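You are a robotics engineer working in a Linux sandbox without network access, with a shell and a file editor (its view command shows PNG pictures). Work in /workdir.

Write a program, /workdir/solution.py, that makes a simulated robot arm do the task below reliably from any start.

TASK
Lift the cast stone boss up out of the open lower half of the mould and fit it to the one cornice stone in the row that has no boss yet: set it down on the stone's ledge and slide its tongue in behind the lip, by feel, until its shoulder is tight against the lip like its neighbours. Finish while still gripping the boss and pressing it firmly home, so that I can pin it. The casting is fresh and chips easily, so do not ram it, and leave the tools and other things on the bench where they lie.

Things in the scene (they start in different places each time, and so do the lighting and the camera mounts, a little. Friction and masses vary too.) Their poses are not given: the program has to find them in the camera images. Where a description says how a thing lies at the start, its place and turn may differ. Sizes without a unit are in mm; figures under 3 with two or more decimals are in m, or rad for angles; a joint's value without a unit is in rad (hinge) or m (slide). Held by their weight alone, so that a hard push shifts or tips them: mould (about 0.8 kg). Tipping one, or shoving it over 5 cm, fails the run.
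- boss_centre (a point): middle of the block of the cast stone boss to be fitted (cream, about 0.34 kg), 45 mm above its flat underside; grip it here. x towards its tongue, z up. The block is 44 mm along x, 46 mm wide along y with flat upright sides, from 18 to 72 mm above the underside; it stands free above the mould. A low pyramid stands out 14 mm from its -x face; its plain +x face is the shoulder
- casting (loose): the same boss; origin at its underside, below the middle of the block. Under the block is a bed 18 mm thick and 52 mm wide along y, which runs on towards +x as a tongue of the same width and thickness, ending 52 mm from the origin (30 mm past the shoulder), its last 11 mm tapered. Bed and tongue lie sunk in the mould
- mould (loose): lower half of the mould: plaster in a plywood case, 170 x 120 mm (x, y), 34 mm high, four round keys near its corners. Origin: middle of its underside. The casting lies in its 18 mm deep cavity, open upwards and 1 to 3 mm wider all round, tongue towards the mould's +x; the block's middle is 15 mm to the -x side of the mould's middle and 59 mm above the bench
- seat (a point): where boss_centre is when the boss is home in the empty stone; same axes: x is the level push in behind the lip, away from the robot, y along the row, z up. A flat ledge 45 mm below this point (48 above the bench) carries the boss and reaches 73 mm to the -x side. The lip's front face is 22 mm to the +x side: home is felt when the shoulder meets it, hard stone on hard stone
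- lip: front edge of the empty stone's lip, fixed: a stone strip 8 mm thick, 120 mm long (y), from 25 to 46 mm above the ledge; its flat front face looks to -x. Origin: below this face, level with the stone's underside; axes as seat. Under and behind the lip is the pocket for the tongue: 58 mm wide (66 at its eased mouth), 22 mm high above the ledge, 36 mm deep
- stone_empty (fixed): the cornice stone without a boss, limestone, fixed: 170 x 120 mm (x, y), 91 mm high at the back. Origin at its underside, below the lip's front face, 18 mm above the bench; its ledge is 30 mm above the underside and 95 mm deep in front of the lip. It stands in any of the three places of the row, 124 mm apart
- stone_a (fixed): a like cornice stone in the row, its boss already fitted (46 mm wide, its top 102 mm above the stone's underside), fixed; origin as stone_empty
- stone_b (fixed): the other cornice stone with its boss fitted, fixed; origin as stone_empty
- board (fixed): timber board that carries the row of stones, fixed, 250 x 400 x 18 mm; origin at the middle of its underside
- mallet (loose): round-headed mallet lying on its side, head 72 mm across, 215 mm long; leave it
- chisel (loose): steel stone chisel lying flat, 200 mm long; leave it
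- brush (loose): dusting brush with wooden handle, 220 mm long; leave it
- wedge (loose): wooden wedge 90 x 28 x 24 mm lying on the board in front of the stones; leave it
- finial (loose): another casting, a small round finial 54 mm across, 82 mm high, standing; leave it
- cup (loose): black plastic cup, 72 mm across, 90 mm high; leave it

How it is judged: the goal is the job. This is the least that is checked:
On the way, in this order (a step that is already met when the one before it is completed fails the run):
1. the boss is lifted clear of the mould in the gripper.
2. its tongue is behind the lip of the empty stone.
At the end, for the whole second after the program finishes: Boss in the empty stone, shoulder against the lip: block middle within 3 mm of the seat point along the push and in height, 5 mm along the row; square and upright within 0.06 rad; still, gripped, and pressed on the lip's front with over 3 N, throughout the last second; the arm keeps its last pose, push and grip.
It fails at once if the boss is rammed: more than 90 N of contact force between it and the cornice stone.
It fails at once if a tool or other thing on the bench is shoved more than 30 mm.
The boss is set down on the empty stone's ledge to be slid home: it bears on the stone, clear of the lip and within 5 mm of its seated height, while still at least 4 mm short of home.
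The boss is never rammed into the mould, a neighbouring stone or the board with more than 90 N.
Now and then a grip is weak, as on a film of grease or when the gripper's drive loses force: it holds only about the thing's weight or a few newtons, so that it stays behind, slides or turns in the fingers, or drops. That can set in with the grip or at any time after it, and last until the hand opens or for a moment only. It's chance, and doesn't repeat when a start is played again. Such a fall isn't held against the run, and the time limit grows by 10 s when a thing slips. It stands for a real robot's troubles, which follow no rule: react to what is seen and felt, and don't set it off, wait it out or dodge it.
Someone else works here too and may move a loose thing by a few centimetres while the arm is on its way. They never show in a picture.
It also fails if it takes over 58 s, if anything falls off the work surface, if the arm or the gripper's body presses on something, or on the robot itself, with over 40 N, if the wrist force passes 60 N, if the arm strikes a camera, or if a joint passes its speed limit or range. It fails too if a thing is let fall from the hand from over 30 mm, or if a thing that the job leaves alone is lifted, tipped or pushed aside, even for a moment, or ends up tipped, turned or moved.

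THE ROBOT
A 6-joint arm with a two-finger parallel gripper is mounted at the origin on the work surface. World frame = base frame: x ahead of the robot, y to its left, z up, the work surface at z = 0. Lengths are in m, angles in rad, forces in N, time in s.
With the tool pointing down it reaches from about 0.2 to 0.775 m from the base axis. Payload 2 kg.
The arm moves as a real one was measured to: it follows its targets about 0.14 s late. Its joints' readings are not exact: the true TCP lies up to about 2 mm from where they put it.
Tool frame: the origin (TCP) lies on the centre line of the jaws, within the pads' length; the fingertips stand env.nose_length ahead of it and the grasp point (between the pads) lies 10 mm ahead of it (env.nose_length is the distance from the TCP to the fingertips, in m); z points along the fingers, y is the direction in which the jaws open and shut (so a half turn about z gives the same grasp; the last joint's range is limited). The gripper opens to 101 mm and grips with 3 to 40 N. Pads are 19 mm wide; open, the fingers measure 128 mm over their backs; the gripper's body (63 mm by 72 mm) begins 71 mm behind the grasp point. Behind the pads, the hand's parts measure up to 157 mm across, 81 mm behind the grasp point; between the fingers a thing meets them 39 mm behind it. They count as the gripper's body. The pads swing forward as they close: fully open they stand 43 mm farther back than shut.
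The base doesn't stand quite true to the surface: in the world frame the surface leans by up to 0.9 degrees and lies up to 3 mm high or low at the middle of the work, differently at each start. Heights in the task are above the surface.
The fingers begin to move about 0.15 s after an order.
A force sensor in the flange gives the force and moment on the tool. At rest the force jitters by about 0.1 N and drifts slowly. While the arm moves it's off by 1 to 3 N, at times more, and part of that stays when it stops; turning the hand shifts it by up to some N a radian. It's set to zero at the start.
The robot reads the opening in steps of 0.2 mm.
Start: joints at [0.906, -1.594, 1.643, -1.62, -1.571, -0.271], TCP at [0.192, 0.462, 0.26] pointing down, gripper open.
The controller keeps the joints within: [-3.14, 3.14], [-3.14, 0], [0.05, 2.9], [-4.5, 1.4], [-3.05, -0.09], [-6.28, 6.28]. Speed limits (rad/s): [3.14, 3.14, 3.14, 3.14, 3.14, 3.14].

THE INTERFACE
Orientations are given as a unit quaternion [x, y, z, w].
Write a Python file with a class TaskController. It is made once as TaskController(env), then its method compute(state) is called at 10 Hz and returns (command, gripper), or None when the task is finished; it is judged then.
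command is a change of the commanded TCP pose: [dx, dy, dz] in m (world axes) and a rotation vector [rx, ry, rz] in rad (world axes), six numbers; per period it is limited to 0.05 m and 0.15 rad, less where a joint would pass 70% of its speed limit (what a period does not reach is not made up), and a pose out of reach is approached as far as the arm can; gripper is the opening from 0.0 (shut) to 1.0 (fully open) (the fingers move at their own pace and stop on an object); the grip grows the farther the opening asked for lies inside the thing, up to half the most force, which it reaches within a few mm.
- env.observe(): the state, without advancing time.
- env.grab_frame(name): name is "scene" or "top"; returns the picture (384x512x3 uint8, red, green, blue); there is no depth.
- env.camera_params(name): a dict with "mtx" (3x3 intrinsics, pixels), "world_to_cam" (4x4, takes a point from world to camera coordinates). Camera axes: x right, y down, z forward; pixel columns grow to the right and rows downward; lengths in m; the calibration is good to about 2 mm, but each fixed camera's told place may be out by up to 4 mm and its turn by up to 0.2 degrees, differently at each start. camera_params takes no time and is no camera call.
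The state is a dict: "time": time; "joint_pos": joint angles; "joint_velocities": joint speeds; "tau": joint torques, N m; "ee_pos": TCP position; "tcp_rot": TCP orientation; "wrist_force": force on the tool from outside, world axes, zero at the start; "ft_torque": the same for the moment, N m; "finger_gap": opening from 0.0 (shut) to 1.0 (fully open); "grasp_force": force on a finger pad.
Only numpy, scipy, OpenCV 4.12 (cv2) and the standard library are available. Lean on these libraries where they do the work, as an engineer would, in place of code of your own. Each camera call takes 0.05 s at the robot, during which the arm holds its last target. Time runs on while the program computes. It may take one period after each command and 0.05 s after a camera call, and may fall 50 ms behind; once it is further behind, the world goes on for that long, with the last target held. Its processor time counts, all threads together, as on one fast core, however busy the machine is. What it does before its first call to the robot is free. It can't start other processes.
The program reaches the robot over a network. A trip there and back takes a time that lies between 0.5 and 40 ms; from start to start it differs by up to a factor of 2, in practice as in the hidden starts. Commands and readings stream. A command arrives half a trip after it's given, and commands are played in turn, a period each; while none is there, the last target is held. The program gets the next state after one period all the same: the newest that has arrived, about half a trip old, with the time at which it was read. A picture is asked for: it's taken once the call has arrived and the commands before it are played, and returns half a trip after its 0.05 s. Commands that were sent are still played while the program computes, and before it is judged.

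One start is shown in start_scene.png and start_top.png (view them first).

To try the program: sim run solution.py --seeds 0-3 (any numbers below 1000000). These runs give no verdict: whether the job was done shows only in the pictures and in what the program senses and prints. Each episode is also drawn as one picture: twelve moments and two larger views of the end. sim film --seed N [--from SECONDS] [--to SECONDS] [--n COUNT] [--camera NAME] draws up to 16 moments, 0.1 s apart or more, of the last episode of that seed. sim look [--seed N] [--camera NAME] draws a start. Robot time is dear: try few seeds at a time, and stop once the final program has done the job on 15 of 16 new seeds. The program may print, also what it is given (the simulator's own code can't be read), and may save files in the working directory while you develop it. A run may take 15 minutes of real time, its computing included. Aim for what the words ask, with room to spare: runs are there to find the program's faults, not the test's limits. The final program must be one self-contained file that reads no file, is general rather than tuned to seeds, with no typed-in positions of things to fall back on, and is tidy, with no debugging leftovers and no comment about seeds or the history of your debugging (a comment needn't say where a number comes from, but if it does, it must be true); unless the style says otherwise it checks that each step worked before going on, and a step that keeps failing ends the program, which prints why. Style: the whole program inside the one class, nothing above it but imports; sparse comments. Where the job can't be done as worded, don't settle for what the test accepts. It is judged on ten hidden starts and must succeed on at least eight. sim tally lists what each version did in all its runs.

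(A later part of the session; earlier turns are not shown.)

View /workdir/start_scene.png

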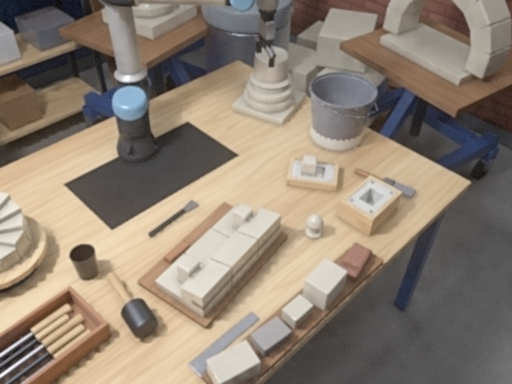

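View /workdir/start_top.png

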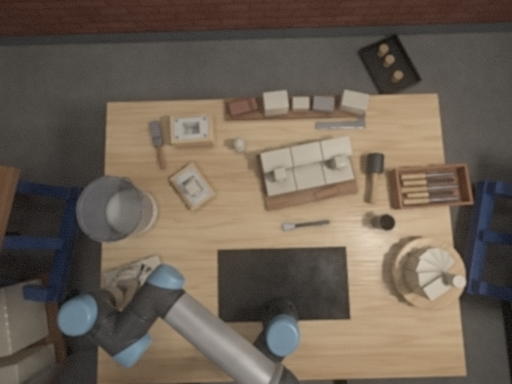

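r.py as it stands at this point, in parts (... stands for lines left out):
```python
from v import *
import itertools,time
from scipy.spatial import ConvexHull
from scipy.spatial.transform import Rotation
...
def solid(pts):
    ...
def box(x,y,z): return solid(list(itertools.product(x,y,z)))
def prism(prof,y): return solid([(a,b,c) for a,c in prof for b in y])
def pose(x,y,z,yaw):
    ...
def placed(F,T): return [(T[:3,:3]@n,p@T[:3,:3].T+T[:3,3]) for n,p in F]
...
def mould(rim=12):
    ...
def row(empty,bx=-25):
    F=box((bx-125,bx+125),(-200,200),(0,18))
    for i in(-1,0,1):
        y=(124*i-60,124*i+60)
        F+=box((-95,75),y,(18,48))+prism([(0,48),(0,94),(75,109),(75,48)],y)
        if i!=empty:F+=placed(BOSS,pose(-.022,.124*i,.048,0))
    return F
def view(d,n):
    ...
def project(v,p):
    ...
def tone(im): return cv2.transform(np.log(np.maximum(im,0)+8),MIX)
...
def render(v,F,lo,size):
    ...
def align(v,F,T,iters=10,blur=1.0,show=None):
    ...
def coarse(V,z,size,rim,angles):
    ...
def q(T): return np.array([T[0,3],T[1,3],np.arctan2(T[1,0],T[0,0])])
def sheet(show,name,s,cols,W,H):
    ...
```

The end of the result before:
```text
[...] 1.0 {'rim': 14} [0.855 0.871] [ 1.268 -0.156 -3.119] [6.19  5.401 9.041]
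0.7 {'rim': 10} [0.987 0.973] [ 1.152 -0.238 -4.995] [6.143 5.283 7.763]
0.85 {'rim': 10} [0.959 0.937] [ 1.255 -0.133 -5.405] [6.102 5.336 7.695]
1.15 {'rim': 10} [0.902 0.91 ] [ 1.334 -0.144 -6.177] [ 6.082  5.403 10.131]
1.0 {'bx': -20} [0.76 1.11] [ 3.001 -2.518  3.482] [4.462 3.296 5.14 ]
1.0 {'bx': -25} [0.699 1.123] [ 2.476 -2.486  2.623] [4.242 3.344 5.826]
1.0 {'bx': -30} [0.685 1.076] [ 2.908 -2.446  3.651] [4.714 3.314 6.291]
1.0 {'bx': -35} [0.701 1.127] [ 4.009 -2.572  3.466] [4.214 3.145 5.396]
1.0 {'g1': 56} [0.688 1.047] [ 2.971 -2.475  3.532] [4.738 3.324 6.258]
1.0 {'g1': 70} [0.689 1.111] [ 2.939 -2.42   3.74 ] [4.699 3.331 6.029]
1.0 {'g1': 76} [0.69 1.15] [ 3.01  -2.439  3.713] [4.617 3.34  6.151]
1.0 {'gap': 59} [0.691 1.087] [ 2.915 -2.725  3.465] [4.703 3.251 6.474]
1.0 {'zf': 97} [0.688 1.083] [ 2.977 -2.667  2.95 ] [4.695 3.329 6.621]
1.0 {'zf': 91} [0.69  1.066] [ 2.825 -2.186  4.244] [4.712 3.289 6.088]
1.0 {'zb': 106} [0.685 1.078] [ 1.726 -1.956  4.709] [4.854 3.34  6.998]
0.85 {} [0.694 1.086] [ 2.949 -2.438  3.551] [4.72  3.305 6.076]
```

```bash
cd /workdir; cat > b.py <<'E'
from r import *
out=[]
for k in (9,2,0):
  V=[view(D[k],n) for n in('top','scene')]
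  row_=[]
  for z in(.16,.20,.24):
    X,Y=np.meshgrid(np.arange(.7,0,-.002),np.arange(.9,.2,-.002),indexing='ij');G=np.dstack([X,Y,X*0+z])
    a=[cv2.remap(v['im'],project(v,G).astype(np.float32),None,cv2.INTER_LINEAR) for v in V]
    row_.append((a[0]+a[1])/2)
  out.append(np.hstack(row_))
cv2.imwrite('pics/a1.png',np.vstack(out)[...,::-1].astype(np.uint8))
E
python3 b.py
```

View /workdir/pics/a1.png

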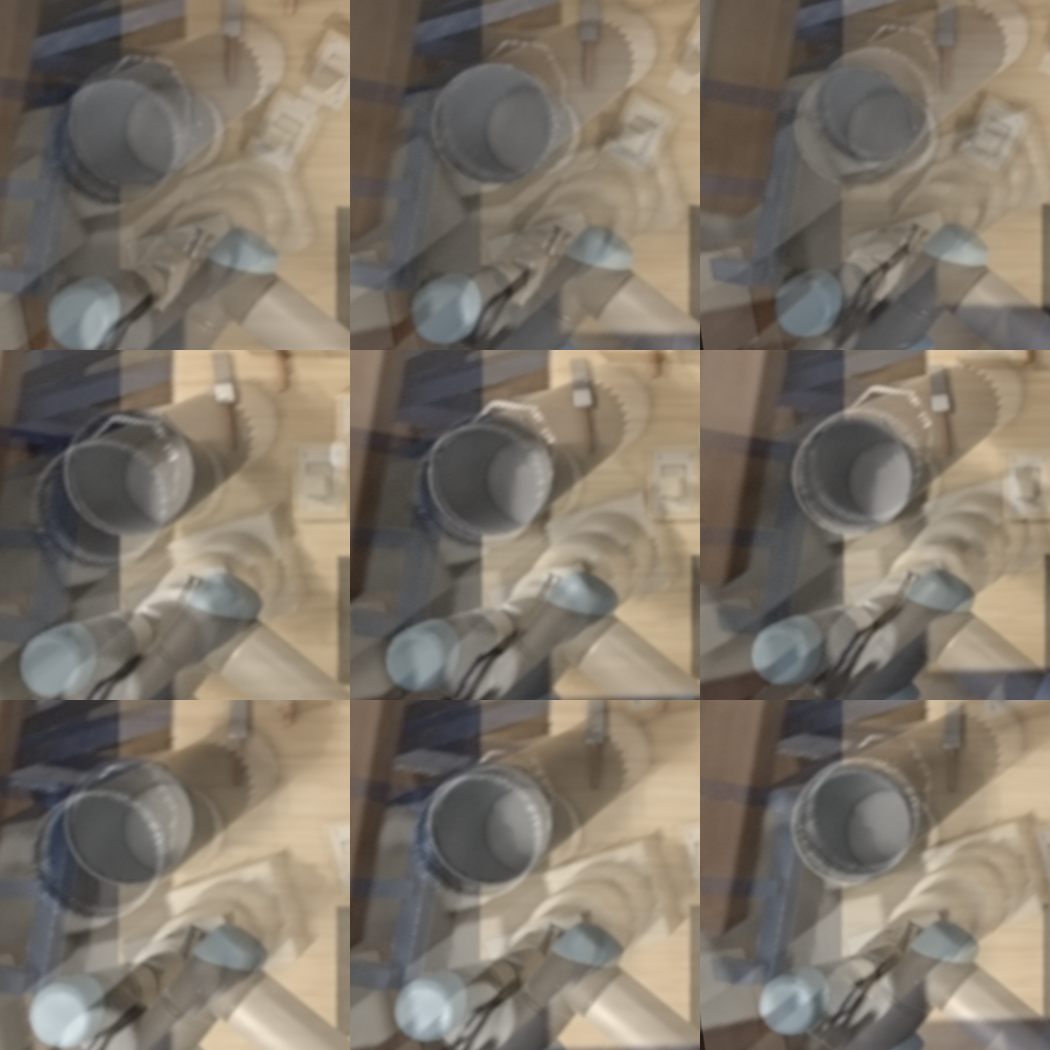

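```bash
cd /workdir; cat > m1.py <<'E'
import pickle,time,itertools,numpy as np,cv2
E
sed -n '3,/^def q(T)/p' r.py | sed 's/rim=12/rim=14/; s/bx=-25/bx=-30/; s/prism(\[(0,48),(0,94),(75,109),(75,48)\],y)/box((0,44),y,(48,58))+prism([(0,58),(0,94),(75,109),(75,58)],y)/' >> m1.py
cat >> m1.py <<'E'
def fuse(V,Ts,z):
    A=[[0,0,1/.003]];b=[0]
    for v,T,s in zip(V,Ts,(.0027,.004)):
        k=(T[:2,3]-v['eye'][:2])/(v['eye'][2]-z)
        A+=[np.array([1,0,k[0]])/s,np.array([0,1,k[1]])/s];b+=list(T[:2,3]/s)
    x=np.linalg.lstsq(np.array(A),np.array(b),rcond=None)[0]
    return pose(*x,np.mean([q(T)[2] for T in Ts]))
class TaskController:
    def __init__(s,env):
        s.env=env;s.log=[];s.pics=[];s.g=1.;s.ph='';s.gen=s.run();s.info={}
    def compute(s,st):
        s.st=st;c=next(s.gen,None)
        s.log.append((s.ph,st,s.p.copy(),s.yaw))
        if c is None: pickle.dump((s.log,s.pics,s.info),open('data/m_%d.pkl'%time.time_ns(),'wb'))
        return c
    def look(s,k=1):
        d={}
        for n in('top','scene'): d[n]=[s.env.grab_frame(n) for i in range(k)];d[n+'_p']=s.env.camera_params(n)
        s.pics.append((s.ph,s.st,d));return [view(d,n) for n in('top','scene')]
    def step(s,d=(0,0,0),a=0):
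        s.p=s.p+d;s.yaw+=a;return np.r_[d,0,0,a],s.g
    def move(s,p,yaw,v):
        d=p-s.p;a=yaw-s.yaw;n=int(max(np.linalg.norm(d)/v,abs(a)/.8,.3)*15)+1
        for f in np.diff((1-np.cos(np.linspace(0,np.pi,n+1)))/2): yield s.step(d*f,a*f)
    def wait(s,n):
        for i in range(n): yield s.step()
    def run(s):
        s.p=s.st['ee_pos'].copy();s.yaw=q(np.pad(Rotation.from_quat(s.st['tcp_rot']).as_matrix(),(0,1)))[2]
        V=s.look(2)
        r=coarse(V,.08,(.18,.372),.018,np.arange(-.8,.8,.08)); m=coarse(V,.034,(.146,.096),.015,np.arange(-1.57,1.57,.13))
        a=align(V[0],row(9),pose(r[1],r[2],0,r[3]),15)[0];b=align(V[1],row(9),a,12)[0]
        c=[align(V[0],row(e),a,2)[1]+align(V[1],row(e),b,2)[1] for e in(-1,0,1)];e=np.argmin(c)-1
        R=fuse(V,[a,b],.07)@pose(0,.124*e,0,0)
        Ms=[align(v,mould(),pose(m[1],m[2],0,m[3]))[0] for v in V];M=fuse(V,Ms,.04)
        s.info=dict(R=R,M=M,Rs=[a,b],Ms=Ms,e=e)
        print(e,q(R),R[2,3],q(M),M[2,3],s.env.observe()['time'])
        at=lambda T,*p:(T@[*p,1])[:3]
        s.ph='go';yield from s.move(np.r_[at(M,-.015,0,0)[:2],.26],q(M)[2],.3)
        yield from s.move(at(M,-.015,0,.14),s.yaw,.2);yield from s.wait(3)
        s.ph='hover';V=s.look()
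        m=coarse(V[1:],.034,(.146,.096),.015,q(M)[2]+np.arange(-.3,.31,.15))
        N=align(V[1],mould(),Ms[1])[0];print('relook',q(N)-q(Ms[1]),np.array(m))
        M=pose(*(M[:3,3]+N[:3,3]-Ms[1][:3,3]),q(M)[2]+q(N)[2]-q(Ms[1])[2])
        yield from s.move(at(M,-.015,0,.069),q(M)[2],.1);yield from s.wait(3)
        s.ph='down';s.look()
        s.g=.3;s.ph='close';yield from s.wait(15);s.look()
        s.ph='lift';yield from s.move(s.p+[0,0,.055],s.yaw,.08);yield from s.wait(5);s.look()
        s.ph='carry'
        y=(np.linalg.inv(R)@[*s.p,1])[1]
        yield from s.move(at(R,-.14,min(y,.27-.124*e),.124),q(R)[2],.2)
        yield from s.move(at(R,-.14,0,.124),s.yaw,.2)
        yield from s.move(at(R,-.067,0,.116),s.yaw,.1);yield from s.wait(4);s.look()
        s.ph='set';f0=s.st['wrist_force']
        while s.st['wrist_force'][2]-f0[2]<4 and s.p[2]>.085: yield s.step([0,0,-.0008])
        yield from s.wait(5);s.look()
        s.ph='slide'
        for i in range(70):
            f=(s.st['wrist_force']-f0)@R[:3,:3]
            if f[0]<-9:break
            yield s.step(R[:3,:3]@[.001,np.clip(f[1]*.00003,-.0005,.0005),np.clip((f[2]-3)*.00002,-.0003,.0003)])
        s.ph='hold';yield from s.wait(12);s.look()
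E
cat > l.py <<'E'
import pickle,glob,sys,numpy as np
from scipy.spatial.transform import Rotation
np.set_printoptions(precision=1,suppress=True,linewidth=220,floatmode='fixed')
log,pics,info=pickle.load(open(sorted(glob.glob('data/m_*.pkl'))[int(sys.argv[1])],'rb'))
R=info['R'];r=R[:3,:3]
for ph,st,p,yaw in log:
    if len(sys.argv)>2 and not float(sys.argv[2])<st['time']<float(sys.argv[3]):continue
    print('%.2f'%st['time'],ph,(st['ee_pos']-R[:3,3])@r*1e3,(p-st['ee_pos'])@r*1e3,'F',st['wrist_force']@r,'M',st['ft_torque']@r*100,'%.1f %.1f'%(st['finger_gap']*101,st['grasp_force']))
E
sim run m1.py --seeds 0; python3 l.py -1
```

```text
seed 0: ran (22.76 s, 0.53 s of it while the program computed)
  peaks (forces smoothed over 0.04 s; joint_speed as a share of its limit): {'wrist_N': 24.75, 'joint_speed': 0.21}
  printed:
    1 [ 0.655 -0.057 -0.293] 0.0002726764551834737 [0.393 0.203 0.235] 0.0024664028144796013 0.7417
    relook [-0.001  0.     0.003] [0.473 0.772 0.342 0.085]
seed 0 drawn, picture: /workdir/pics/film_13_0.png
1 run
0.00 go [-593.1  363.3  259.7] [ 1.9 -1.5  0.0] F [0.0 0.0 0.0] M [ 0.0 -0.1  0.0] 101.0 0.0
0.84 go [-592.8  363.1  259.7] [ 7.4 -5.7  0.0] F [-0.1 -0.0  0.1] M [ 1.7  3.4 -0.1] 101.0 0.0
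0.94 go [-591.0  361.7  259.7] [ 15.0 -11.6   0.0] F [-0.5 -0.6 -0.5] M [3.6 4.8 1.3] 101.0 0.0
1.04 go [-586.1  357.9  259.7] [ 22.8 -17.6   0.1] F [-1.2  1.0  0.2] M [ 5.4  8.6 -0.4] 101.0 0.0
1.14 go [-577.6  351.5  259.7] [ 30.0 -23.3   0.0] F [-0.4  1.1 -0.5] M [ 5.3  4.9 -0.6] 101.0 0.0
1.24 go [-565.8  342.4  259.7] [ 36.4 -28.4  -0.0] F [-1.2  1.1 -0.3] M [ 5.7  5.1 -1.1] 101.0 0.0
1.34 go [-550.9  331.0  259.8] [ 41.6 -32.6  -0.0] F [ 0.2  0.5 -1.5] M [2.8 1.0 0.9] 101.0 0.0
1.44 go [-533.5  317.7  259.8] [ 45.6 -35.8  -0.1] F [ 2.1 -0.3 -0.4] M [ 3.5 -3.6 -1.9] 101.0 0.0
1.54 go [-514.0  302.7  259.8] [ 48.2 -37.9  -0.1] F [ 1.5  0.9 -0.7] M [ 0.9 -5.2 -0.6] 101.0 0.0
1.64 go [-493.0  286.6  259.8] [ 49.3 -38.9  -0.1] F [3.9 0.6 1.4] M [  3.0 -10.9  -2.7] 101.0 0.0
1.74 go [-471.2  269.8  259.8] [ 49.0 -38.7  -0.1] F [ 4.4  0.7 -0.3] M [  1.7 -15.5  -3.6] 101.0 0.0
1.84 go [-449.3  252.8  259.8] [ 47.2 -37.3  -0.1] F [ 4.1 -0.6 -0.8] M [ -3.9 -14.2  -2.5] 101.0 0.0
1.94 go [-427.9  236.2  259.8] [ 43.9 -34.8  -0.1] F [ 6.3 -0.3 -0.8] M [ -2.6 -19.2  -3.1] 101.0 0.0
2.04 go [-407.7  220.5  259.8] [ 39.4 -31.2  -0.1] F [ 6.7 -0.6 -0.9] M [ -5.8 -22.1  -4.4] 101.0 0.0
2.14 go [-389.2  206.1  259.8] [ 33.6 -26.7  -0.0] F [ 5.6 -0.9 -0.4] M [ -8.7 -25.3  -5.2] 101.0 0.0
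2.24 go [-373.0  193.4  259.7] [ 26.8 -21.3  -0.0] F [ 7.4 -2.4  0.1] M [ -9.6 -28.1  -5.5] 101.0 0.0
2.34 go [-359.7  183.0  259.7] [ 19.2 -15.2   0.0] F [ 7.7 -1.6 -1.1] M [-12.8 -30.8  -6.3] 101.0 0.0
2.44 go [-349.6  175.0  259.7] [11.0 -8.7  0.0] F [ 7.5 -1.9 -1.2] M [-13.2 -32.2  -6.3] 101.0 0.0
2.54 go [-342.9  169.7  259.7] [ 4.4 -3.5 -3.5] F [ 6.8 -3.2 -0.3] M [-13.2 -31.5  -6.2] 101.0 0.0
2.64 go [-339.7  167.2  259.3] [  1.2  -1.0 -13.3] F [ 8.3 -2.7 -0.2] M [-12.2 -31.9  -6.3] 101.0 0.0
2.74 go [-338.7  166.5  256.0] [  0.1  -0.3 -25.6] F [ 7.4 -2.5 -0.2] M [-10.4 -26.6  -5.9] 101.0 0.0
2.84 go [-338.4  166.4  247.5] [ -0.2  -0.2 -36.3] F [ 7.7 -3.4  0.4] M [-11.3 -25.8  -6.0] 101.0 0.0
2.94 go [-338.2  166.4  233.6] [ -0.3  -0.2 -42.8] F [ 8.7 -2.0  0.9] M [ -9.1 -27.9  -7.0] 101.0 0.0
3.04 go [-338.2  166.4  215.8] [ -0.4  -0.2 -44.2] F [ 7.6 -2.2  1.4] M [ -6.4 -27.0  -6.4] 101.0 0.0
3.14 go [-338.2  166.4  196.3] [ -0.3  -0.2 -40.3] F [ 7.6 -3.7  0.1] M [-14.4 -25.9  -6.0] 101.0 0.0
3.24 go [-338.3  166.4  177.3] [ -0.3  -0.1 -31.6] F [ 8.1 -3.2  0.1] M [-10.8 -27.0  -7.1] 101.0 0.0
3.34 go [-338.4  166.3  161.2] [ -0.1  -0.1 -19.0] F [ 7.7 -3.7 -0.9] M [-11.0 -24.4  -6.3] 101.0 0.0
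3.44 go [-338.6  166.2  149.9] [ 0.1  0.0 -7.7] F [ 7.2 -3.1 -0.1] M [-10.6 -24.3  -6.7] 101.0 0.0
3.54 go [-338.6  166.2  144.3] [ 0.1  0.1 -2.1] F [ 7.6 -2.7 -1.2] M [ -8.3 -25.3  -6.5] 101.0 0.0
3.64 go [-338.6  166.2  142.7] [ 0.1  0.0 -0.5] F [ 7.8 -3.5 -1.2] M [-11.7 -27.2  -6.4] 101.0 0.0
3.74 hover [-338.5  166.2  142.3] [ 0.0  0.0 -1.5] F [ 7.5 -3.2 -0.7] M [-10.6 -26.2  -5.7] 101.0 0.0
3.94 hover [-338.5  166.3  142.0] [-0.1  0.0 -5.5] F [ 7.2 -2.9 -0.7] M [-11.0 -25.9  -5.1] 101.0 0.0
4.04 hover [-338.5  166.3  140.7] [ -0.2  -0.0 -10.7] F [ 7.4 -2.4  0.4] M [ -8.9 -25.4  -6.3] 101.0 0.0
4.14 hover [-338.5  166.3  137.1] [ -0.2   0.0 -15.7] F [ 7.8 -3.3  0.2] M [ -7.2 -26.4  -5.9] 101.0 0.0
4.24 hover [-338.5  166.4  131.2] [ -0.3  -0.0 -19.5] F [ 8.3 -3.6  1.0] M [-11.6 -27.3  -6.6] 101.0 0.0
4.34 hover [-338.6  166.4  123.4] [ -0.4   0.0 -21.8] F [ 6.9 -3.6 -0.8] M [-12.1 -23.6  -5.8] 101.0 0.0
4.44 hover [-338.7  166.4  114.2] [ -0.4   0.0 -22.2] F [ 8.3 -3.5  0.1] M [-12.2 -28.1  -6.7] 101.0 0.0
4.54 hover [-338.8  166.4  104.4] [ -0.3   0.0 -20.9] F [ 7.7 -1.9 -0.3] M [ -8.4 -26.0  -7.0] 101.0 0.0
4.64 hover [-339.0  166.4   94.8] [ -0.3   0.0 -17.9] F [ 8.2 -3.3 -0.6] M [-13.3 -25.7  -6.8] 101.0 0.0
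4.74 hover [-339.1  166.5   86.1] [ -0.2   0.0 -13.5] F [ 7.9 -3.6 -0.4] M [-11.4 -26.9  -6.2] 101.0 0.0
4.84 hover [-339.2  166.5   79.1] [-0.1  0.0 -7.9] F [ 7.7 -3.0  0.1] M [-10.6 -26.7  -7.2] 101.0 0.0
4.94 hover [-339.3  166.4   74.4] [ 0.0  0.1 -3.2] F [ 7.5 -2.4 -0.5] M [ -9.5 -24.3  -6.1] 101.0 0.0
5.04 hover [-339.3  166.5   72.1] [ 0.1  0.0 -0.9] F [ 7.8 -3.4 -0.0] M [ -9.2 -26.4  -6.8] 101.0 0.0
5.14 hover [-339.3  166.5   71.4] [ 0.0  0.0 -0.2] F [ 7.5 -3.4 -0.3] M [-12.0 -26.6  -6.3] 101.0 0.0
5.24 close [-339.3  166.5   71.2] [ 0.0  0.0 -0.0] F [ 7.4 -3.5  0.4] M [-11.4 -25.2  -6.6] 101.0 0.0
5.44 close [-339.3  166.5   71.2] [-0.0  0.0 -0.0] F [ 7.2 -3.4  0.6] M [-11.0 -26.2  -6.3] 101.0 0.0
5.54 close [-339.3  166.5   71.2] [-0.0 -0.0 -0.0] F [ 7.6 -3.5  0.0] M [-11.2 -25.9  -7.0] 98.3 0.0
5.64 close [-339.3  166.5   71.2] [-0.0  0.0 -0.0] F [ 7.5 -3.3  0.2] M [-10.5 -24.9  -5.2] 90.2 0.0
5.74 close [-339.3  166.5   71.2] [-0.0 -0.0 -0.0] F [ 7.7 -3.2  0.3] M [-10.6 -25.5  -6.2] 78.7 0.0
5.84 close [-339.3  166.5   71.2] [-0.0  0.0  0.0] F [ 7.8 -3.4  0.3] M [-11.3 -25.8  -6.1] 64.4 0.0
5.94 close [-339.2  166.4   71.2] [-0.1  0.1 -0.0] F [ 11.2 -12.1   5.3] M [-253.4 -111.4   -7.6] 47.3 2.8
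6.04 close [-339.0  166.4   71.4] [-0.2  0.1 -0.2] F [ 8.1 -5.5  4.0] M [-70.7 -31.0  -6.1] 45.7 19.6
6.14 close [-339.0  166.4   71.4] [-0.2  0.1 -0.2] F [ 8.0 -5.4  3.9] M [-69.5 -31.3  -5.9] 45.7 19.6
6.24 close [-339.0  166.4   71.4] [-0.2  0.1 -0.2] F [ 7.8 -5.1  3.7] M [-69.8 -31.6  -6.3] 45.7 19.6
6.34 close [-339.0  166.4   71.4] [-0.2  0.1 -0.2] F [ 8.2 -5.4  3.7] M [-69.0 -31.6  -6.4] 45.7 19.6
6.44 close [-339.0  166.4   71.4] [-0.2  0.1 -0.2] F [ 7.9 -5.3  3.8] M [-68.8 -30.7  -6.5] 45.7 19.6
6.54 close [-339.0  166.4   71.4] [-0.2  0.1 -0.2] F [ 8.0 -5.3  3.9] M [-69.1 -30.8  -6.3] 45.7 19.6
6.64 close [-339.0  166.4   71.4] [-0.2  0.1 -0.2] F [ 8.1 -5.5  4.0] M [-68.5 -31.5  -5.3] 45.7 19.6
6.74 close [-339.0  166.4   71.4] [-0.2  0.1 -0.2] F [ 7.9 -5.3  3.9] M [-69.0 -30.2  -5.2] 45.7 19.6
6.84 lift [-339.0  166.4   71.4] [-0.2  0.1  0.9] F [ 7.9 -5.3  3.8] M [-68.8 -32.0  -5.8] 45.7 19.6
7.05 lift [-339.1  166.4   71.5] [-0.2  0.1  4.1] F [ 9.7 -4.3 -2.1] M [-38.3 -87.3 -11.0] 45.7 20.0
7.15 lift [-339.5  166.2   72.1] [0.2 0.3 8.5] F [ 8.1 -4.0 -4.0] M [-52.5 -48.7  -8.1] 45.7 20.5
7.25 lift [-339.6  166.3   74.8] [ 0.3  0.2 12.5] F [ 8.1 -3.2 -6.0] M [-21.0 -30.8  -7.2] 45.7 20.5
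7.35 lift [-339.6  166.3   79.4] [ 0.3  0.1 15.4] F [ 8.2 -2.9 -4.4] M [-11.9 -25.0  -6.7] 45.7 20.5
7.45 lift [-339.5  166.4   85.5] [ 0.3  0.1 17.2] F [ 8.1 -3.0 -5.4] M [-13.2 -27.0  -6.5] 45.7 20.5
7.55 lift [-339.5  166.4   92.6] [ 0.2  0.1 17.5] F [ 7.8 -2.1 -4.8] M [ -8.7 -24.1  -5.1] 45.7 20.5
7.65 lift [-339.5  166.4  100.2] [ 0.2  0.1 16.5] F [ 7.7 -3.4 -4.6] M [ -9.9 -26.5  -7.0] 45.7 20.5
7.75 lift [-339.4  166.4  107.6] [ 0.2  0.1 14.2] F [ 7.6 -2.8 -4.4] M [ -9.9 -26.5  -6.8] 45.7 20.5
7.85 lift [-339.4  166.4  114.3] [ 0.2  0.1 10.7] F [ 8.4 -2.6 -4.0] M [ -9.3 -26.9  -6.9] 45.7 20.5
7.95 lift [-339.4  166.4  119.8] [0.1 0.1 6.4] F [ 7.1 -2.9 -4.1] M [-11.3 -22.6  -5.5] 45.7 20.5
8.05 lift [-339.4  166.4  123.5] [0.1 0.1 2.7] F [ 8.0 -1.9 -4.5] M [ -7.8 -26.3  -6.9] 45.7 20.5
8.15 lift [-339.4  166.4  125.2] [0.2 0.1 0.9] F [ 7.6 -2.6 -4.2] M [ -9.4 -25.9  -6.1] 45.7 20.5
8.25 lift [-339.5  166.4  125.8] [0.2 0.1 0.4] F [ 7.6 -3.3 -4.0] M [-11.6 -23.6  -6.6] 45.7 20.5
8.35 lift [-339.5  166.4  125.9] [0.2 0.1 0.3] F [ 7.4 -3.4 -3.7] M [-12.0 -24.0  -5.0] 45.7 20.5
8.45 lift [-339.5  166.4  125.9] [0.2 0.1 0.3] F [ 7.5 -3.0 -3.8] M [-10.4 -23.3  -6.0] 45.7 20.5
8.55 carry [-339.5  166.4  125.9] [ 2.1 -0.1  0.3] F [ 7.3 -3.2 -4.2] M [-11.7 -24.5  -6.7] 45.7 20.5
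8.75 carry [-339.2  166.3  125.9] [ 7.5 -0.6  0.2] F [ 7.5 -2.7 -4.4] M [ -9.7 -20.0  -6.5] 45.7 20.5
8.85 carry [-337.5  166.2  125.9] [15.0 -1.4  0.2] F [ 6.6 -2.6 -4.6] M [ -8.7 -14.1  -5.5] 45.7 20.5
8.95 carry [-332.6  165.7  125.9] [22.5 -2.2  0.0] F [ 5.6 -4.5 -4.4] M [-13.3 -11.2  -5.1] 45.7 20.5
9.05 carry [-324.4  164.9  125.8] [29.4 -3.0 -0.1] F [ 6.2 -4.0 -4.5] M [-11.1 -12.2  -6.1] 45.7 20.5
9.15 carry [-313.0  163.8  125.7] [35.2 -3.6 -0.2] F [ 7.8 -2.7 -3.7] M [ -7.9 -15.7  -7.7] 45.7 20.5
9.25 carry [-298.8  162.4  125.6] [39.7 -4.1 -0.3] F [ 7.9 -3.8 -3.9] M [-11.5 -19.3  -6.9] 45.7 20.5
9.35 carry [-282.3  160.7  125.4] [42.7 -4.5 -0.3] F [ 8.9 -3.8 -4.9] M [-12.2 -23.3  -8.2] 45.7 20.5
9.45 carry [-264.2  158.9  125.2] [44.0 -4.6 -0.4] F [ 8.7 -4.4 -3.4] M [-15.1 -25.6  -8.2] 45.7 20.5
9.55 carry [-245.1  156.9  125.0] [43.6 -4.6 -0.4] F [ 8.4 -4.5 -4.7] M [-15.4 -25.0  -7.3] 45.7 20.5
9.65 carry [-225.9  154.9  124.8] [41.6 -4.4 -0.3] F [ 9.9 -6.5 -3.8] M [-20.0 -28.7  -8.7] 45.7 20.5
9.75 carry [-207.1  153.0  124.6] [38.0 -4.0 -0.3] F [ 9.3 -6.9 -4.3] M [-22.0 -32.4  -9.4] 45.7 20.5
9.85 carry [-189.7  151.2  124.3] [32.9 -3.4 -0.1] F [ 9.6 -6.1 -3.4] M [-20.5 -36.5  -9.5] 45.7 20.5
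9.95 carry [-174.1  149.5  124.1] [26.6 -2.7 -0.0] F [ 9.5 -6.5 -4.7] M [-24.4 -38.5 -10.4] 45.7 20.5
10.05 carry [-161.1  148.1  123.9] [19.2 -1.9  0.1] F [ 9.4 -5.4 -4.2] M [-20.5 -39.4  -9.8] 45.7 20.5
10.15 carry [-151.2  147.1  123.7] [11.2 -1.1  0.3] F [10.3 -6.3 -4.3] M [-23.4 -43.1 -10.8] 45.7 20.5
10.25 carry [-144.6  146.4  123.6] [ 4.6 -3.3  0.4] F [ 9.5 -7.3 -4.0] M [-25.7 -42.8 -11.4] 45.7 20.5
10.35 carry [-141.5  145.6  123.6] [  1.5 -11.2   0.4] F [ 9.9 -7.6 -4.2] M [-19.0 -38.5 -11.3] 45.7 20.5
10.45 carry [-140.5  142.8  123.6] [  0.5 -22.0   0.4] F [ 9.4 -5.4 -4.8] M [ -6.5 -32.9  -9.9] 45.7 20.5
10.55 carry [-140.3  135.5  123.6] [  0.3 -32.2   0.4] F [10.2 -6.0 -3.5] M [ -6.4 -31.7 -10.5] 45.7 20.5
10.65 carry [-140.2  123.4  123.6] [  0.2 -40.0   0.4] F [10.7 -6.7 -3.5] M [-10.8 -33.4 -10.5] 45.7 20.5
10.75 carry [-140.1  107.2  123.6] [  0.1 -44.6   0.4] F [ 9.7 -7.8 -3.6] M [-15.0 -31.0 -10.8] 45.7 20.5
10.85 carry [-140.0   88.3  123.7] [  0.0 -45.6   0.3] F [ 9.5 -7.4 -4.9] M [-18.0 -31.1 -11.0] 45.7 20.5
10.95 carry [-140.0   68.2  123.7] [ -0.0 -43.0   0.3] F [11.5 -7.1 -4.5] M [-22.7 -34.2 -12.2] 45.7 20.5
11.05 carry [-140.0   48.4  123.7] [ -0.0 -36.8   0.3] F [11.1 -6.6 -4.2] M [-28.9 -32.7 -10.6] 45.7 20.5
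11.15 carry [-140.0   30.6  123.7] [  0.0 -27.7   0.3] F [ 9.4 -7.6 -5.3] M [-34.2 -32.1 -11.1] 45.7 20.5
11.25 carry [-140.1   16.3  123.7] [  0.1 -16.3   0.3] F [ 9.6 -7.4 -3.9] M [-37.4 -29.8 -10.8] 45.7 20.5
11.35 carry [-140.1    6.6  123.7] [ 1.3 -6.6  0.1] F [ 9.0 -7.5 -4.1] M [-38.0 -30.7  -9.4] 45.7 20.5
11.45 carry [-140.0    1.8  123.7] [ 4.9 -1.8 -0.2] F [10.0 -7.7 -4.9] M [-35.1 -30.0 -11.3] 45.7 20.5
11.55 carry [-138.9    0.4  123.5] [ 9.6 -0.4 -0.7] F [ 9.6 -6.6 -4.3] M [-25.9 -25.1 -10.8] 45.7 20.5
11.65 carry [-135.8    0.1  123.2] [14.1 -0.1 -1.2] F [ 9.5 -7.2 -3.5] M [-25.2 -23.3 -11.0] 45.7 20.5
11.75 carry [-130.7    0.0  122.7] [17.7 -0.0 -1.6] F [ 9.7 -8.2 -4.1] M [-24.5 -24.3 -10.8] 45.7 20.5
11.85 carry [-123.7    0.0  121.9] [20.2 -0.0 -1.9] F [ 9.3 -8.1 -4.0] M [-25.0 -26.5 -11.1] 45.7 20.5
11.95 carry [-115.4    0.0  121.0] [21.3 -0.0 -2.0] F [11.0 -7.4 -4.8] M [-24.5 -30.5 -11.4] 45.7 20.5
12.05 carry [-106.2    0.0  120.0] [21.0 -0.0 -2.0] F [ 9.2 -7.1 -5.0] M [-24.3 -29.8 -10.8] 45.7 20.5
12.15 carry [-97.0   0.0 119.0] [19.3 -0.0 -1.8] F [11.0 -7.2 -4.6] M [-24.5 -34.2 -11.3] 45.7 20.5
12.25 carry [-88.1  -0.0 118.0] [16.3  0.0 -1.4] F [ 9.0 -6.3 -4.0] M [-21.9 -31.8  -9.6] 45.7 20.5
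12.35 carry [-80.4  -0.0 117.1] [12.1  0.0 -0.9] F [ 9.7 -6.7 -3.9] M [-22.1 -34.2 -10.0] 45.7 20.5
12.45 carry [-74.2  -0.0 116.4] [ 7.2  0.0 -0.4] F [ 9.4 -7.3 -4.0] M [-23.2 -37.0 -10.6] 45.7 20.5
12.55 carry [-70.1  -0.0 115.9] [3.1 0.0 0.1] F [10.0 -6.8 -3.7] M [-23.2 -38.9  -9.9] 45.7 20.5
12.65 carry [-68.1  -0.0 115.7] [1.1 0.0 0.3] F [10.0 -7.0 -4.1] M [-23.7 -36.2 -10.8] 45.7 20.5
12.75 carry [-67.5  -0.0 115.6] [0.5 0.0 0.4] F [ 9.4 -7.1 -3.9] M [-23.5 -32.3 -11.0] 45.7 20.5
12.85 carry [-67.3  -0.0 115.6] [0.3 0.0 0.4] F [ 9.8 -6.9 -4.1] M [-22.5 -32.3 -11.0] 45.7 20.5
12.95 set [-67.3   0.0 115.6] [ 0.3 -0.0 -0.4] F [ 9.8 -7.0 -4.3] M [-22.0 -32.7 -11.8] 45.7 20.5
13.15 set [-67.2   0.0 115.5] [ 0.2 -0.0 -1.1] F [10.3 -7.0 -4.1] M [-22.6 -32.9 -10.3] 45.7 20.5
13.25 set [-67.3   0.0 115.0] [ 0.3 -0.0 -1.4] F [ 9.7 -7.5 -4.3] M [-25.9 -31.2 -10.8] 45.7 20.5
13.35 set [-67.3  -0.0 114.2] [ 0.3  0.0 -1.4] F [ 9.4 -7.8 -3.7] M [-25.4 -30.3 -11.0] 45.7 20.5
13.45 set [-67.3   0.0 113.4] [ 0.3 -0.0 -1.4] F [ 8.5 -7.1 -3.6] M [-24.1 -28.3  -9.5] 45.7 20.5
13.55 set [-67.3   0.0 112.6] [ 0.3 -0.0 -1.4] F [ 9.0 -6.9 -4.0] M [-22.8 -29.2 -10.0] 45.7 20.5
13.65 set [-67.3   0.0 111.8] [ 0.3 -0.0 -1.4] F [ 9.6 -7.9 -4.4] M [-26.0 -31.1 -11.5] 45.7 20.5
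13.75 set [-67.3   0.0 111.0] [ 0.3 -0.0 -1.4] F [10.2 -7.4 -4.1] M [-24.7 -34.1 -11.7] 45.7 20.5
13.85 set [-67.3   0.0 110.2] [ 0.3 -0.0 -1.4] F [ 9.8 -7.2 -3.5] M [-23.6 -31.7 -11.6] 45.7 20.5
13.95 set [-67.3   0.0 109.4] [ 0.3 -0.0 -1.4] F [ 8.6 -7.3 -3.6] M [-24.0 -28.4 -10.2] 45.7 20.5
14.05 set [-67.3   0.0 108.6] [ 0.3 -0.0 -1.4] F [ 9.2 -6.7 -3.8] M [-21.7 -30.6 -10.9] 45.7 20.5
14.15 set [-67.3   0.0 107.8] [ 0.3 -0.0 -1.4] F [ 9.3 -6.6 -3.8] M [-22.7 -31.2 -10.9] 45.7 20.5
14.25 set [-67.3   0.0 107.0] [ 0.3 -0.0 -1.4] F [ 9.6 -7.1 -3.5] M [-22.4 -31.1 -10.7] 45.7 20.5
14.35 set [-67.3   0.0 106.2] [ 0.3 -0.0 -1.4] F [ 9.9 -7.3 -3.9] M [-24.2 -31.8 -10.6] 45.7 20.5
14.45 set [-67.3   0.0 105.4] [ 0.3 -0.0 -1.4] F [ 9.9 -7.8 -3.8] M [-25.4 -31.8 -11.5] 45.7 20.5
14.55 set [-67.3   0.0 104.6] [ 0.3 -0.0 -1.4] F [ 9.6 -7.8 -3.8] M [-25.6 -31.3 -10.1] 45.7 20.5
14.65 set [-67.3   0.0 103.8] [ 0.3 -0.0 -1.4] F [10.0 -7.7 -4.5] M [-25.5 -32.6 -11.9] 45.7 20.5
14.75 set [-67.2  -0.0 103.2] [ 0.2  0.0 -0.8] F [ 7.2 -8.1  3.8] M [-23.4  57.7  -6.8] 45.7 21.3
14.85 set [-66.9   0.0 103.2] [-0.1 -0.0 -0.8] F [ 6.0 -8.4  9.9] M [-19.1 113.0  -5.2] 45.7 21.9
14.95 set [-66.9   0.0 103.2] [-0.1 -0.0 -0.8] F [ 5.8 -8.2 10.6] M [-18.6 122.0  -5.1] 45.7 22.0
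15.05 set [-66.8   0.0 103.2] [-0.2 -0.0 -0.8] F [ 5.9 -8.3 11.1] M [-17.4 125.0  -5.2] 45.7 22.0
15.15 set [-66.8   0.0 103.1] [-0.2 -0.0 -0.7] F [ 5.4 -8.4 11.0] M [-18.4 126.7  -4.0] 45.7 22.0
15.25 slide [-66.8   0.0 103.1] [ 0.8 -0.1 -0.5] F [ 5.6 -8.2 11.3] M [-19.0 126.9  -4.5] 45.7 22.0
15.46 slide [-66.7   0.0 103.2] [ 1.7 -0.1 -0.3] F [ 5.7 -7.8 10.2] M [-11.9 121.2  -4.3] 45.7 22.0
15.56 slide [-66.1   0.1 103.2] [ 2.1 -0.2 -0.1] F [ 6.5 -8.3  7.5] M [-1.6 97.3 -5.0] 45.7 21.8
15.66 slide [-65.3   0.1 103.2] [ 2.3 -0.2 -0.0] F [ 8.2 -6.8  4.5] M [ 5.8 74.5 -6.6] 45.7 21.5
15.76 slide [-64.4   0.0 103.2] [ 2.4 -0.1  0.0] F [ 8.4 -6.3  3.4] M [ 4.3 56.9 -6.8] 45.7 21.3
15.86 slide [-63.4   0.0 103.2] [ 2.4 -0.1  0.1] F [ 7.2 -7.0  2.1] M [-2.2 47.9 -6.0] 45.7 21.2
15.96 slide [-62.4   0.0 103.3] [ 2.4 -0.1  0.1] F [ 7.7 -6.4  1.1] M [-4.4 36.5 -6.5] 45.7 21.1
16.06 slide [-61.4   0.0 103.3] [ 2.4 -0.1  0.1] F [ 8.4 -6.9  0.3] M [-8.5 28.3 -7.2] 45.7 21.0
16.16 slide [-60.5   0.0 103.3] [ 2.5 -0.1  0.2] F [ 8.0 -6.9 -0.4] M [-11.5  22.7  -8.0] 45.7 21.0
16.26 slide [-59.5   0.0 103.3] [ 2.5 -0.1  0.2] F [ 8.2 -7.2  0.0] M [-11.5  19.1  -7.9] 45.7 20.9
16.36 slide [-58.5   0.0 103.3] [ 2.5 -0.1  0.2] F [ 8.0 -7.6 -0.3] M [-14.2  16.7  -7.6] 45.7 20.9
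16.46 slide [-57.5  -0.0 103.3] [ 2.5 -0.1  0.2] F [ 8.8 -7.4 -0.8] M [-13.3   9.3  -8.8] 45.7 20.9
16.56 slide [-56.5  -0.0 103.3] [ 2.5 -0.1  0.2] F [ 8.9 -7.1 -1.4] M [-14.0   6.7  -9.1] 45.7 20.9
16.66 slide [-55.5  -0.0 103.3] [ 2.5 -0.0  0.2] F [ 8.3 -6.9 -1.4] M [-14.6   7.7  -8.6] 45.7 20.9
16.76 slide [-54.5  -0.1 103.3] [ 2.5 -0.0  0.2] F [ 8.2 -6.7 -1.8] M [-15.9   9.0  -8.8] 45.7 20.9
16.86 slide [-53.5  -0.0 103.3] [ 2.5 -0.0  0.2] F [ 8.9 -7.1 -1.3] M [-15.3   7.6  -9.4] 45.7 20.9
16.96 slide [-52.5  -0.0 103.3] [ 2.5 -0.1  0.2] F [ 8.8 -8.1 -1.6] M [-18.5   8.1  -9.8] 45.7 20.9
17.06 slide [-51.5  -0.0 103.3] [ 2.5 -0.1  0.2] F [ 9.0 -7.1 -0.5] M [-14.0   7.6  -8.9] 45.7 20.9
17.16 slide [-50.5  -0.1 103.3] [ 2.5 -0.1  0.2] F [ 8.4 -7.3 -0.8] M [-15.9   7.8  -8.3] 45.7 20.9
17.26 slide [-49.5  -0.1 103.3] [ 2.5 -0.1  0.2] F [ 8.7 -7.6 -1.5] M [-17.3   5.8  -8.8] 45.7 20.9
17.36 slide [-48.5  -0.1 103.3] [ 2.5 -0.1  0.2] F [ 8.7 -8.0 -1.7] M [-17.7   4.9  -9.4] 45.7 20.8
17.46 slide [-47.5  -0.1 103.3] [ 2.5 -0.1  0.2] F [ 8.6 -8.4 -1.9] M [-20.7   5.0  -9.4] 45.7 20.8
17.56 slide [-46.5  -0.1 103.3] [ 2.5 -0.1  0.2] F [ 8.2 -8.3 -2.7] M [-20.0   8.2  -9.1] 45.7 20.8
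17.66 slide [-45.5  -0.2 103.3] [ 2.5 -0.1  0.1] F [ 7.8 -7.9 -2.2] M [-18.2  11.3  -7.9] 45.7 20.8
17.76 slide [-44.5  -0.2 103.3] [ 2.5 -0.1  0.2] F [ 7.5 -7.0 -1.2] M [-12.9  13.6  -7.0] 45.7 20.8
17.86 slide [-43.5  -0.2 103.2] [ 2.5 -0.0  0.2] F [ 8.0 -6.4 -1.4] M [-11.9  15.1  -7.5] 45.7 20.8
17.96 slide [-42.5  -0.2 103.2] [ 2.5 -0.0  0.2] F [ 8.6 -7.0 -0.6] M [-13.9  11.4  -8.8] 45.7 20.8
18.06 slide [-41.5  -0.2 103.2] [ 2.5 -0.0  0.2] F [ 9.0 -6.8 -0.5] M [-12.0  11.0  -9.4] 45.7 20.8
18.16 slide [-40.5  -0.2 103.2] [ 2.5 -0.0  0.2] F [ 8.9 -6.9 -1.2] M [-13.1   9.4  -8.9] 45.7 20.8
18.26 slide [-39.5  -0.2 103.2] [ 2.5 -0.1  0.2] F [ 8.4 -7.7 -1.2] M [-17.6   9.9  -9.1] 45.7 20.9
18.36 slide [-38.5  -0.2 103.2] [ 2.5 -0.1  0.2] F [ 8.8 -8.0 -1.1] M [-18.1   8.0  -9.3] 45.7 20.9
18.46 slide [-37.5  -0.2 103.2] [ 2.5 -0.1  0.2] F [ 9.0 -7.8 -0.7] M [-15.7   4.8  -9.3] 45.7 20.9
18.56 slide [-36.5  -0.3 103.2] [ 2.5 -0.1  0.2] F [ 8.4 -7.6 -0.6] M [-15.1   4.7  -8.5] 45.7 20.9
18.66 slide [-35.5  -0.3 103.2] [ 2.5 -0.1  0.2] F [ 8.7 -7.0 -2.0] M [-15.4   6.0  -8.4] 45.7 20.9
18.76 slide [-34.5  -0.3 103.2] [ 2.5 -0.1  0.2] F [ 8.2 -7.2 -1.7] M [-16.9   5.1  -9.2] 45.7 20.8
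18.86 slide [-33.5  -0.3 103.2] [ 2.5 -0.1  0.2] F [ 8.8 -7.1 -1.5] M [-16.1   4.3  -9.7] 45.7 20.8
18.96 slide [-32.5  -0.3 103.2] [ 2.5 -0.1  0.2] F [ 9.7 -7.7 -1.5] M [-18.3   2.0 -10.5] 45.7 20.8
19.06 slide [-31.5  -0.3 103.2] [ 2.5 -0.1  0.2] F [ 9.5 -7.8 -1.4] M [-17.3   2.5 -10.5] 45.7 20.8
19.16 slide [-30.5  -0.3 103.2] [ 2.5 -0.1  0.2] F [ 8.7 -7.1 -1.2] M [-15.0   5.5  -8.6] 45.7 20.8
19.26 slide [-29.5  -0.4 103.2] [ 2.5 -0.1  0.2] F [ 8.5 -6.8 -1.6] M [-14.0   6.2  -8.9] 45.7 20.8
19.36 slide [-28.5  -0.4 103.2] [ 2.5 -0.1  0.2] F [ 7.9 -8.1 -2.6] M [-19.2   8.3  -8.1] 45.7 20.8
19.46 slide [-27.5  -0.4 103.2] [ 2.5 -0.1  0.2] F [ 8.6 -7.1 -1.3] M [-15.0   6.4  -8.9] 45.7 20.8
19.56 slide [-26.5  -0.4 103.2] [ 2.5 -0.0  0.2] F [ 9.4 -6.5 -0.7] M [-11.3   7.2  -9.2] 45.7 20.8
19.66 slide [-25.5  -0.4 103.2] [ 2.5 -0.0  0.2] F [ 8.2 -6.1 -0.5] M [-11.5  10.3  -9.3] 45.7 20.8
19.76 slide [-24.5  -0.4 103.2] [ 2.5 -0.0  0.2] F [ 8.7 -7.0 -1.0] M [-14.8   6.6  -8.9] 45.7 20.8
19.86 slide [-23.5  -0.4 103.2] [ 2.5 -0.1  0.2] F [ 8.7 -7.3 -1.3] M [-15.6   5.9  -8.5] 45.7 20.8
19.96 slide [-22.5  -0.4 103.2] [ 2.5 -0.1  0.2] F [ 8.5 -7.1 -0.8] M [-14.9   5.8  -8.6] 45.7 20.8
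20.06 slide [-21.5  -0.4 103.2] [ 2.5 -0.0  0.2] F [ 8.9 -6.7 -1.3] M [-13.1   4.7  -8.3] 45.7 20.8
20.16 hold [-21.0  -0.4 103.2] [ 2.0 -0.0  0.2] F [-1.8 -7.3  5.8] M [-33.4 328.7 -13.5] 45.7 21.5
20.26 hold [-20.8  -0.4 103.2] [ 1.8 -0.1  0.2] F [-10.2  -8.3  10.3] M [-54.5 573.9 -17.8] 45.7 21.9
20.36 hold [-20.8  -0.4 103.2] [ 1.8 -0.1  0.2] F [-12.0  -8.7  10.9] M [-60.9 620.7 -18.6] 45.7 22.0
20.46 hold [-20.8  -0.4 103.2] [ 1.8 -0.1  0.2] F [-12.1  -9.0  10.9] M [-62.7 630.9 -19.6] 45.7 22.0
20.56 hold [-20.8  -0.4 103.2] [ 1.8 -0.1  0.2] F [-12.1  -9.1  11.0] M [-62.3 633.1 -19.6] 45.7 22.0
20.66 hold [-20.8  -0.4 103.2] [ 1.8 -0.1  0.2] F [-12.3  -9.0  10.7] M [-63.5 633.8 -19.6] 45.7 22.0
20.76 hold [-20.8  -0.4 103.2] [ 1.8 -0.1  0.2] F [-11.8  -9.0  10.9] M [-62.5 633.9 -19.6] 45.7 22.0
20.86 hold [-20.8  -0.4 103.2] [ 1.8 -0.1  0.2] F [-12.0  -9.1  11.0] M [-63.1 633.1 -19.8] 45.7 22.0
20.96 hold [-20.8  -0.4 103.2] [ 1.8 -0.1  0.2] F [-12.0  -9.0  11.0] M [-62.8 633.8 -19.4] 45.7 22.0
21.06 hold [-20.8  -0.4 103.2] [ 1.8 -0.1  0.2] F [-12.1  -9.1  11.0] M [-64.2 633.5 -19.2] 45.7 22.0
21.16 hold [-20.8  -0.4 103.2] [ 1.8 -0.1  0.2] F [-12.1  -9.1  10.8] M [-63.2 634.2 -20.9] 45.7 22.0
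21.26 hold [-20.8  -0.4 103.2] [ 1.8 -0.1  0.2] F [-12.1  -9.1  10.9] M [-64.0 634.0 -19.5] 45.7 22.0
21.36 hold [-20.8  -0.4 103.2] [ 1.8 -0.1  0.2] F [-12.1  -8.9  11.0] M [-62.6 633.5 -20.3] 45.7 22.0
```

View /workdir/pics/film_13_0.png

```bash
cd /workdir; cat > s.py <<'E'
from r import *
import sys
log,pics,info=pickle.load(open(sorted(glob.glob('data/m_*.pkl'))[int(sys.argv[1])],'rb'))
t=[]
for ph,st,d in pics[1:]:
    c=[]
    for n in('top','scene'):
        if n not in d: c.append(np.zeros((360,300,3),np.uint8));continue
        v=view(d,n);u=project(v,st['ee_pos'])
        a=cv2.resize(cv2.getRectSubPix(v['im'].astype(np.uint8),(60,72),(float(u[0]),float(u[1]))),None,fx=5,fy=5,interpolation=cv2.INTER_CUBIC)[...,::-1].copy()
        cv2.putText(a,'%s %.1f'%(ph,st['time']),(5,15),0,.5,(0,0,255));c.append(a)
    t.append(np.vstack(c))
while len(t)%7:t.append(t[0]*0)
cv2.imwrite('pics/a1.png',np.vstack([np.hstack(t[i:i+7]) for i in range(0,len(t),7)]))
E
python3 s.py -1
```

View /workdir/pics/a1.png

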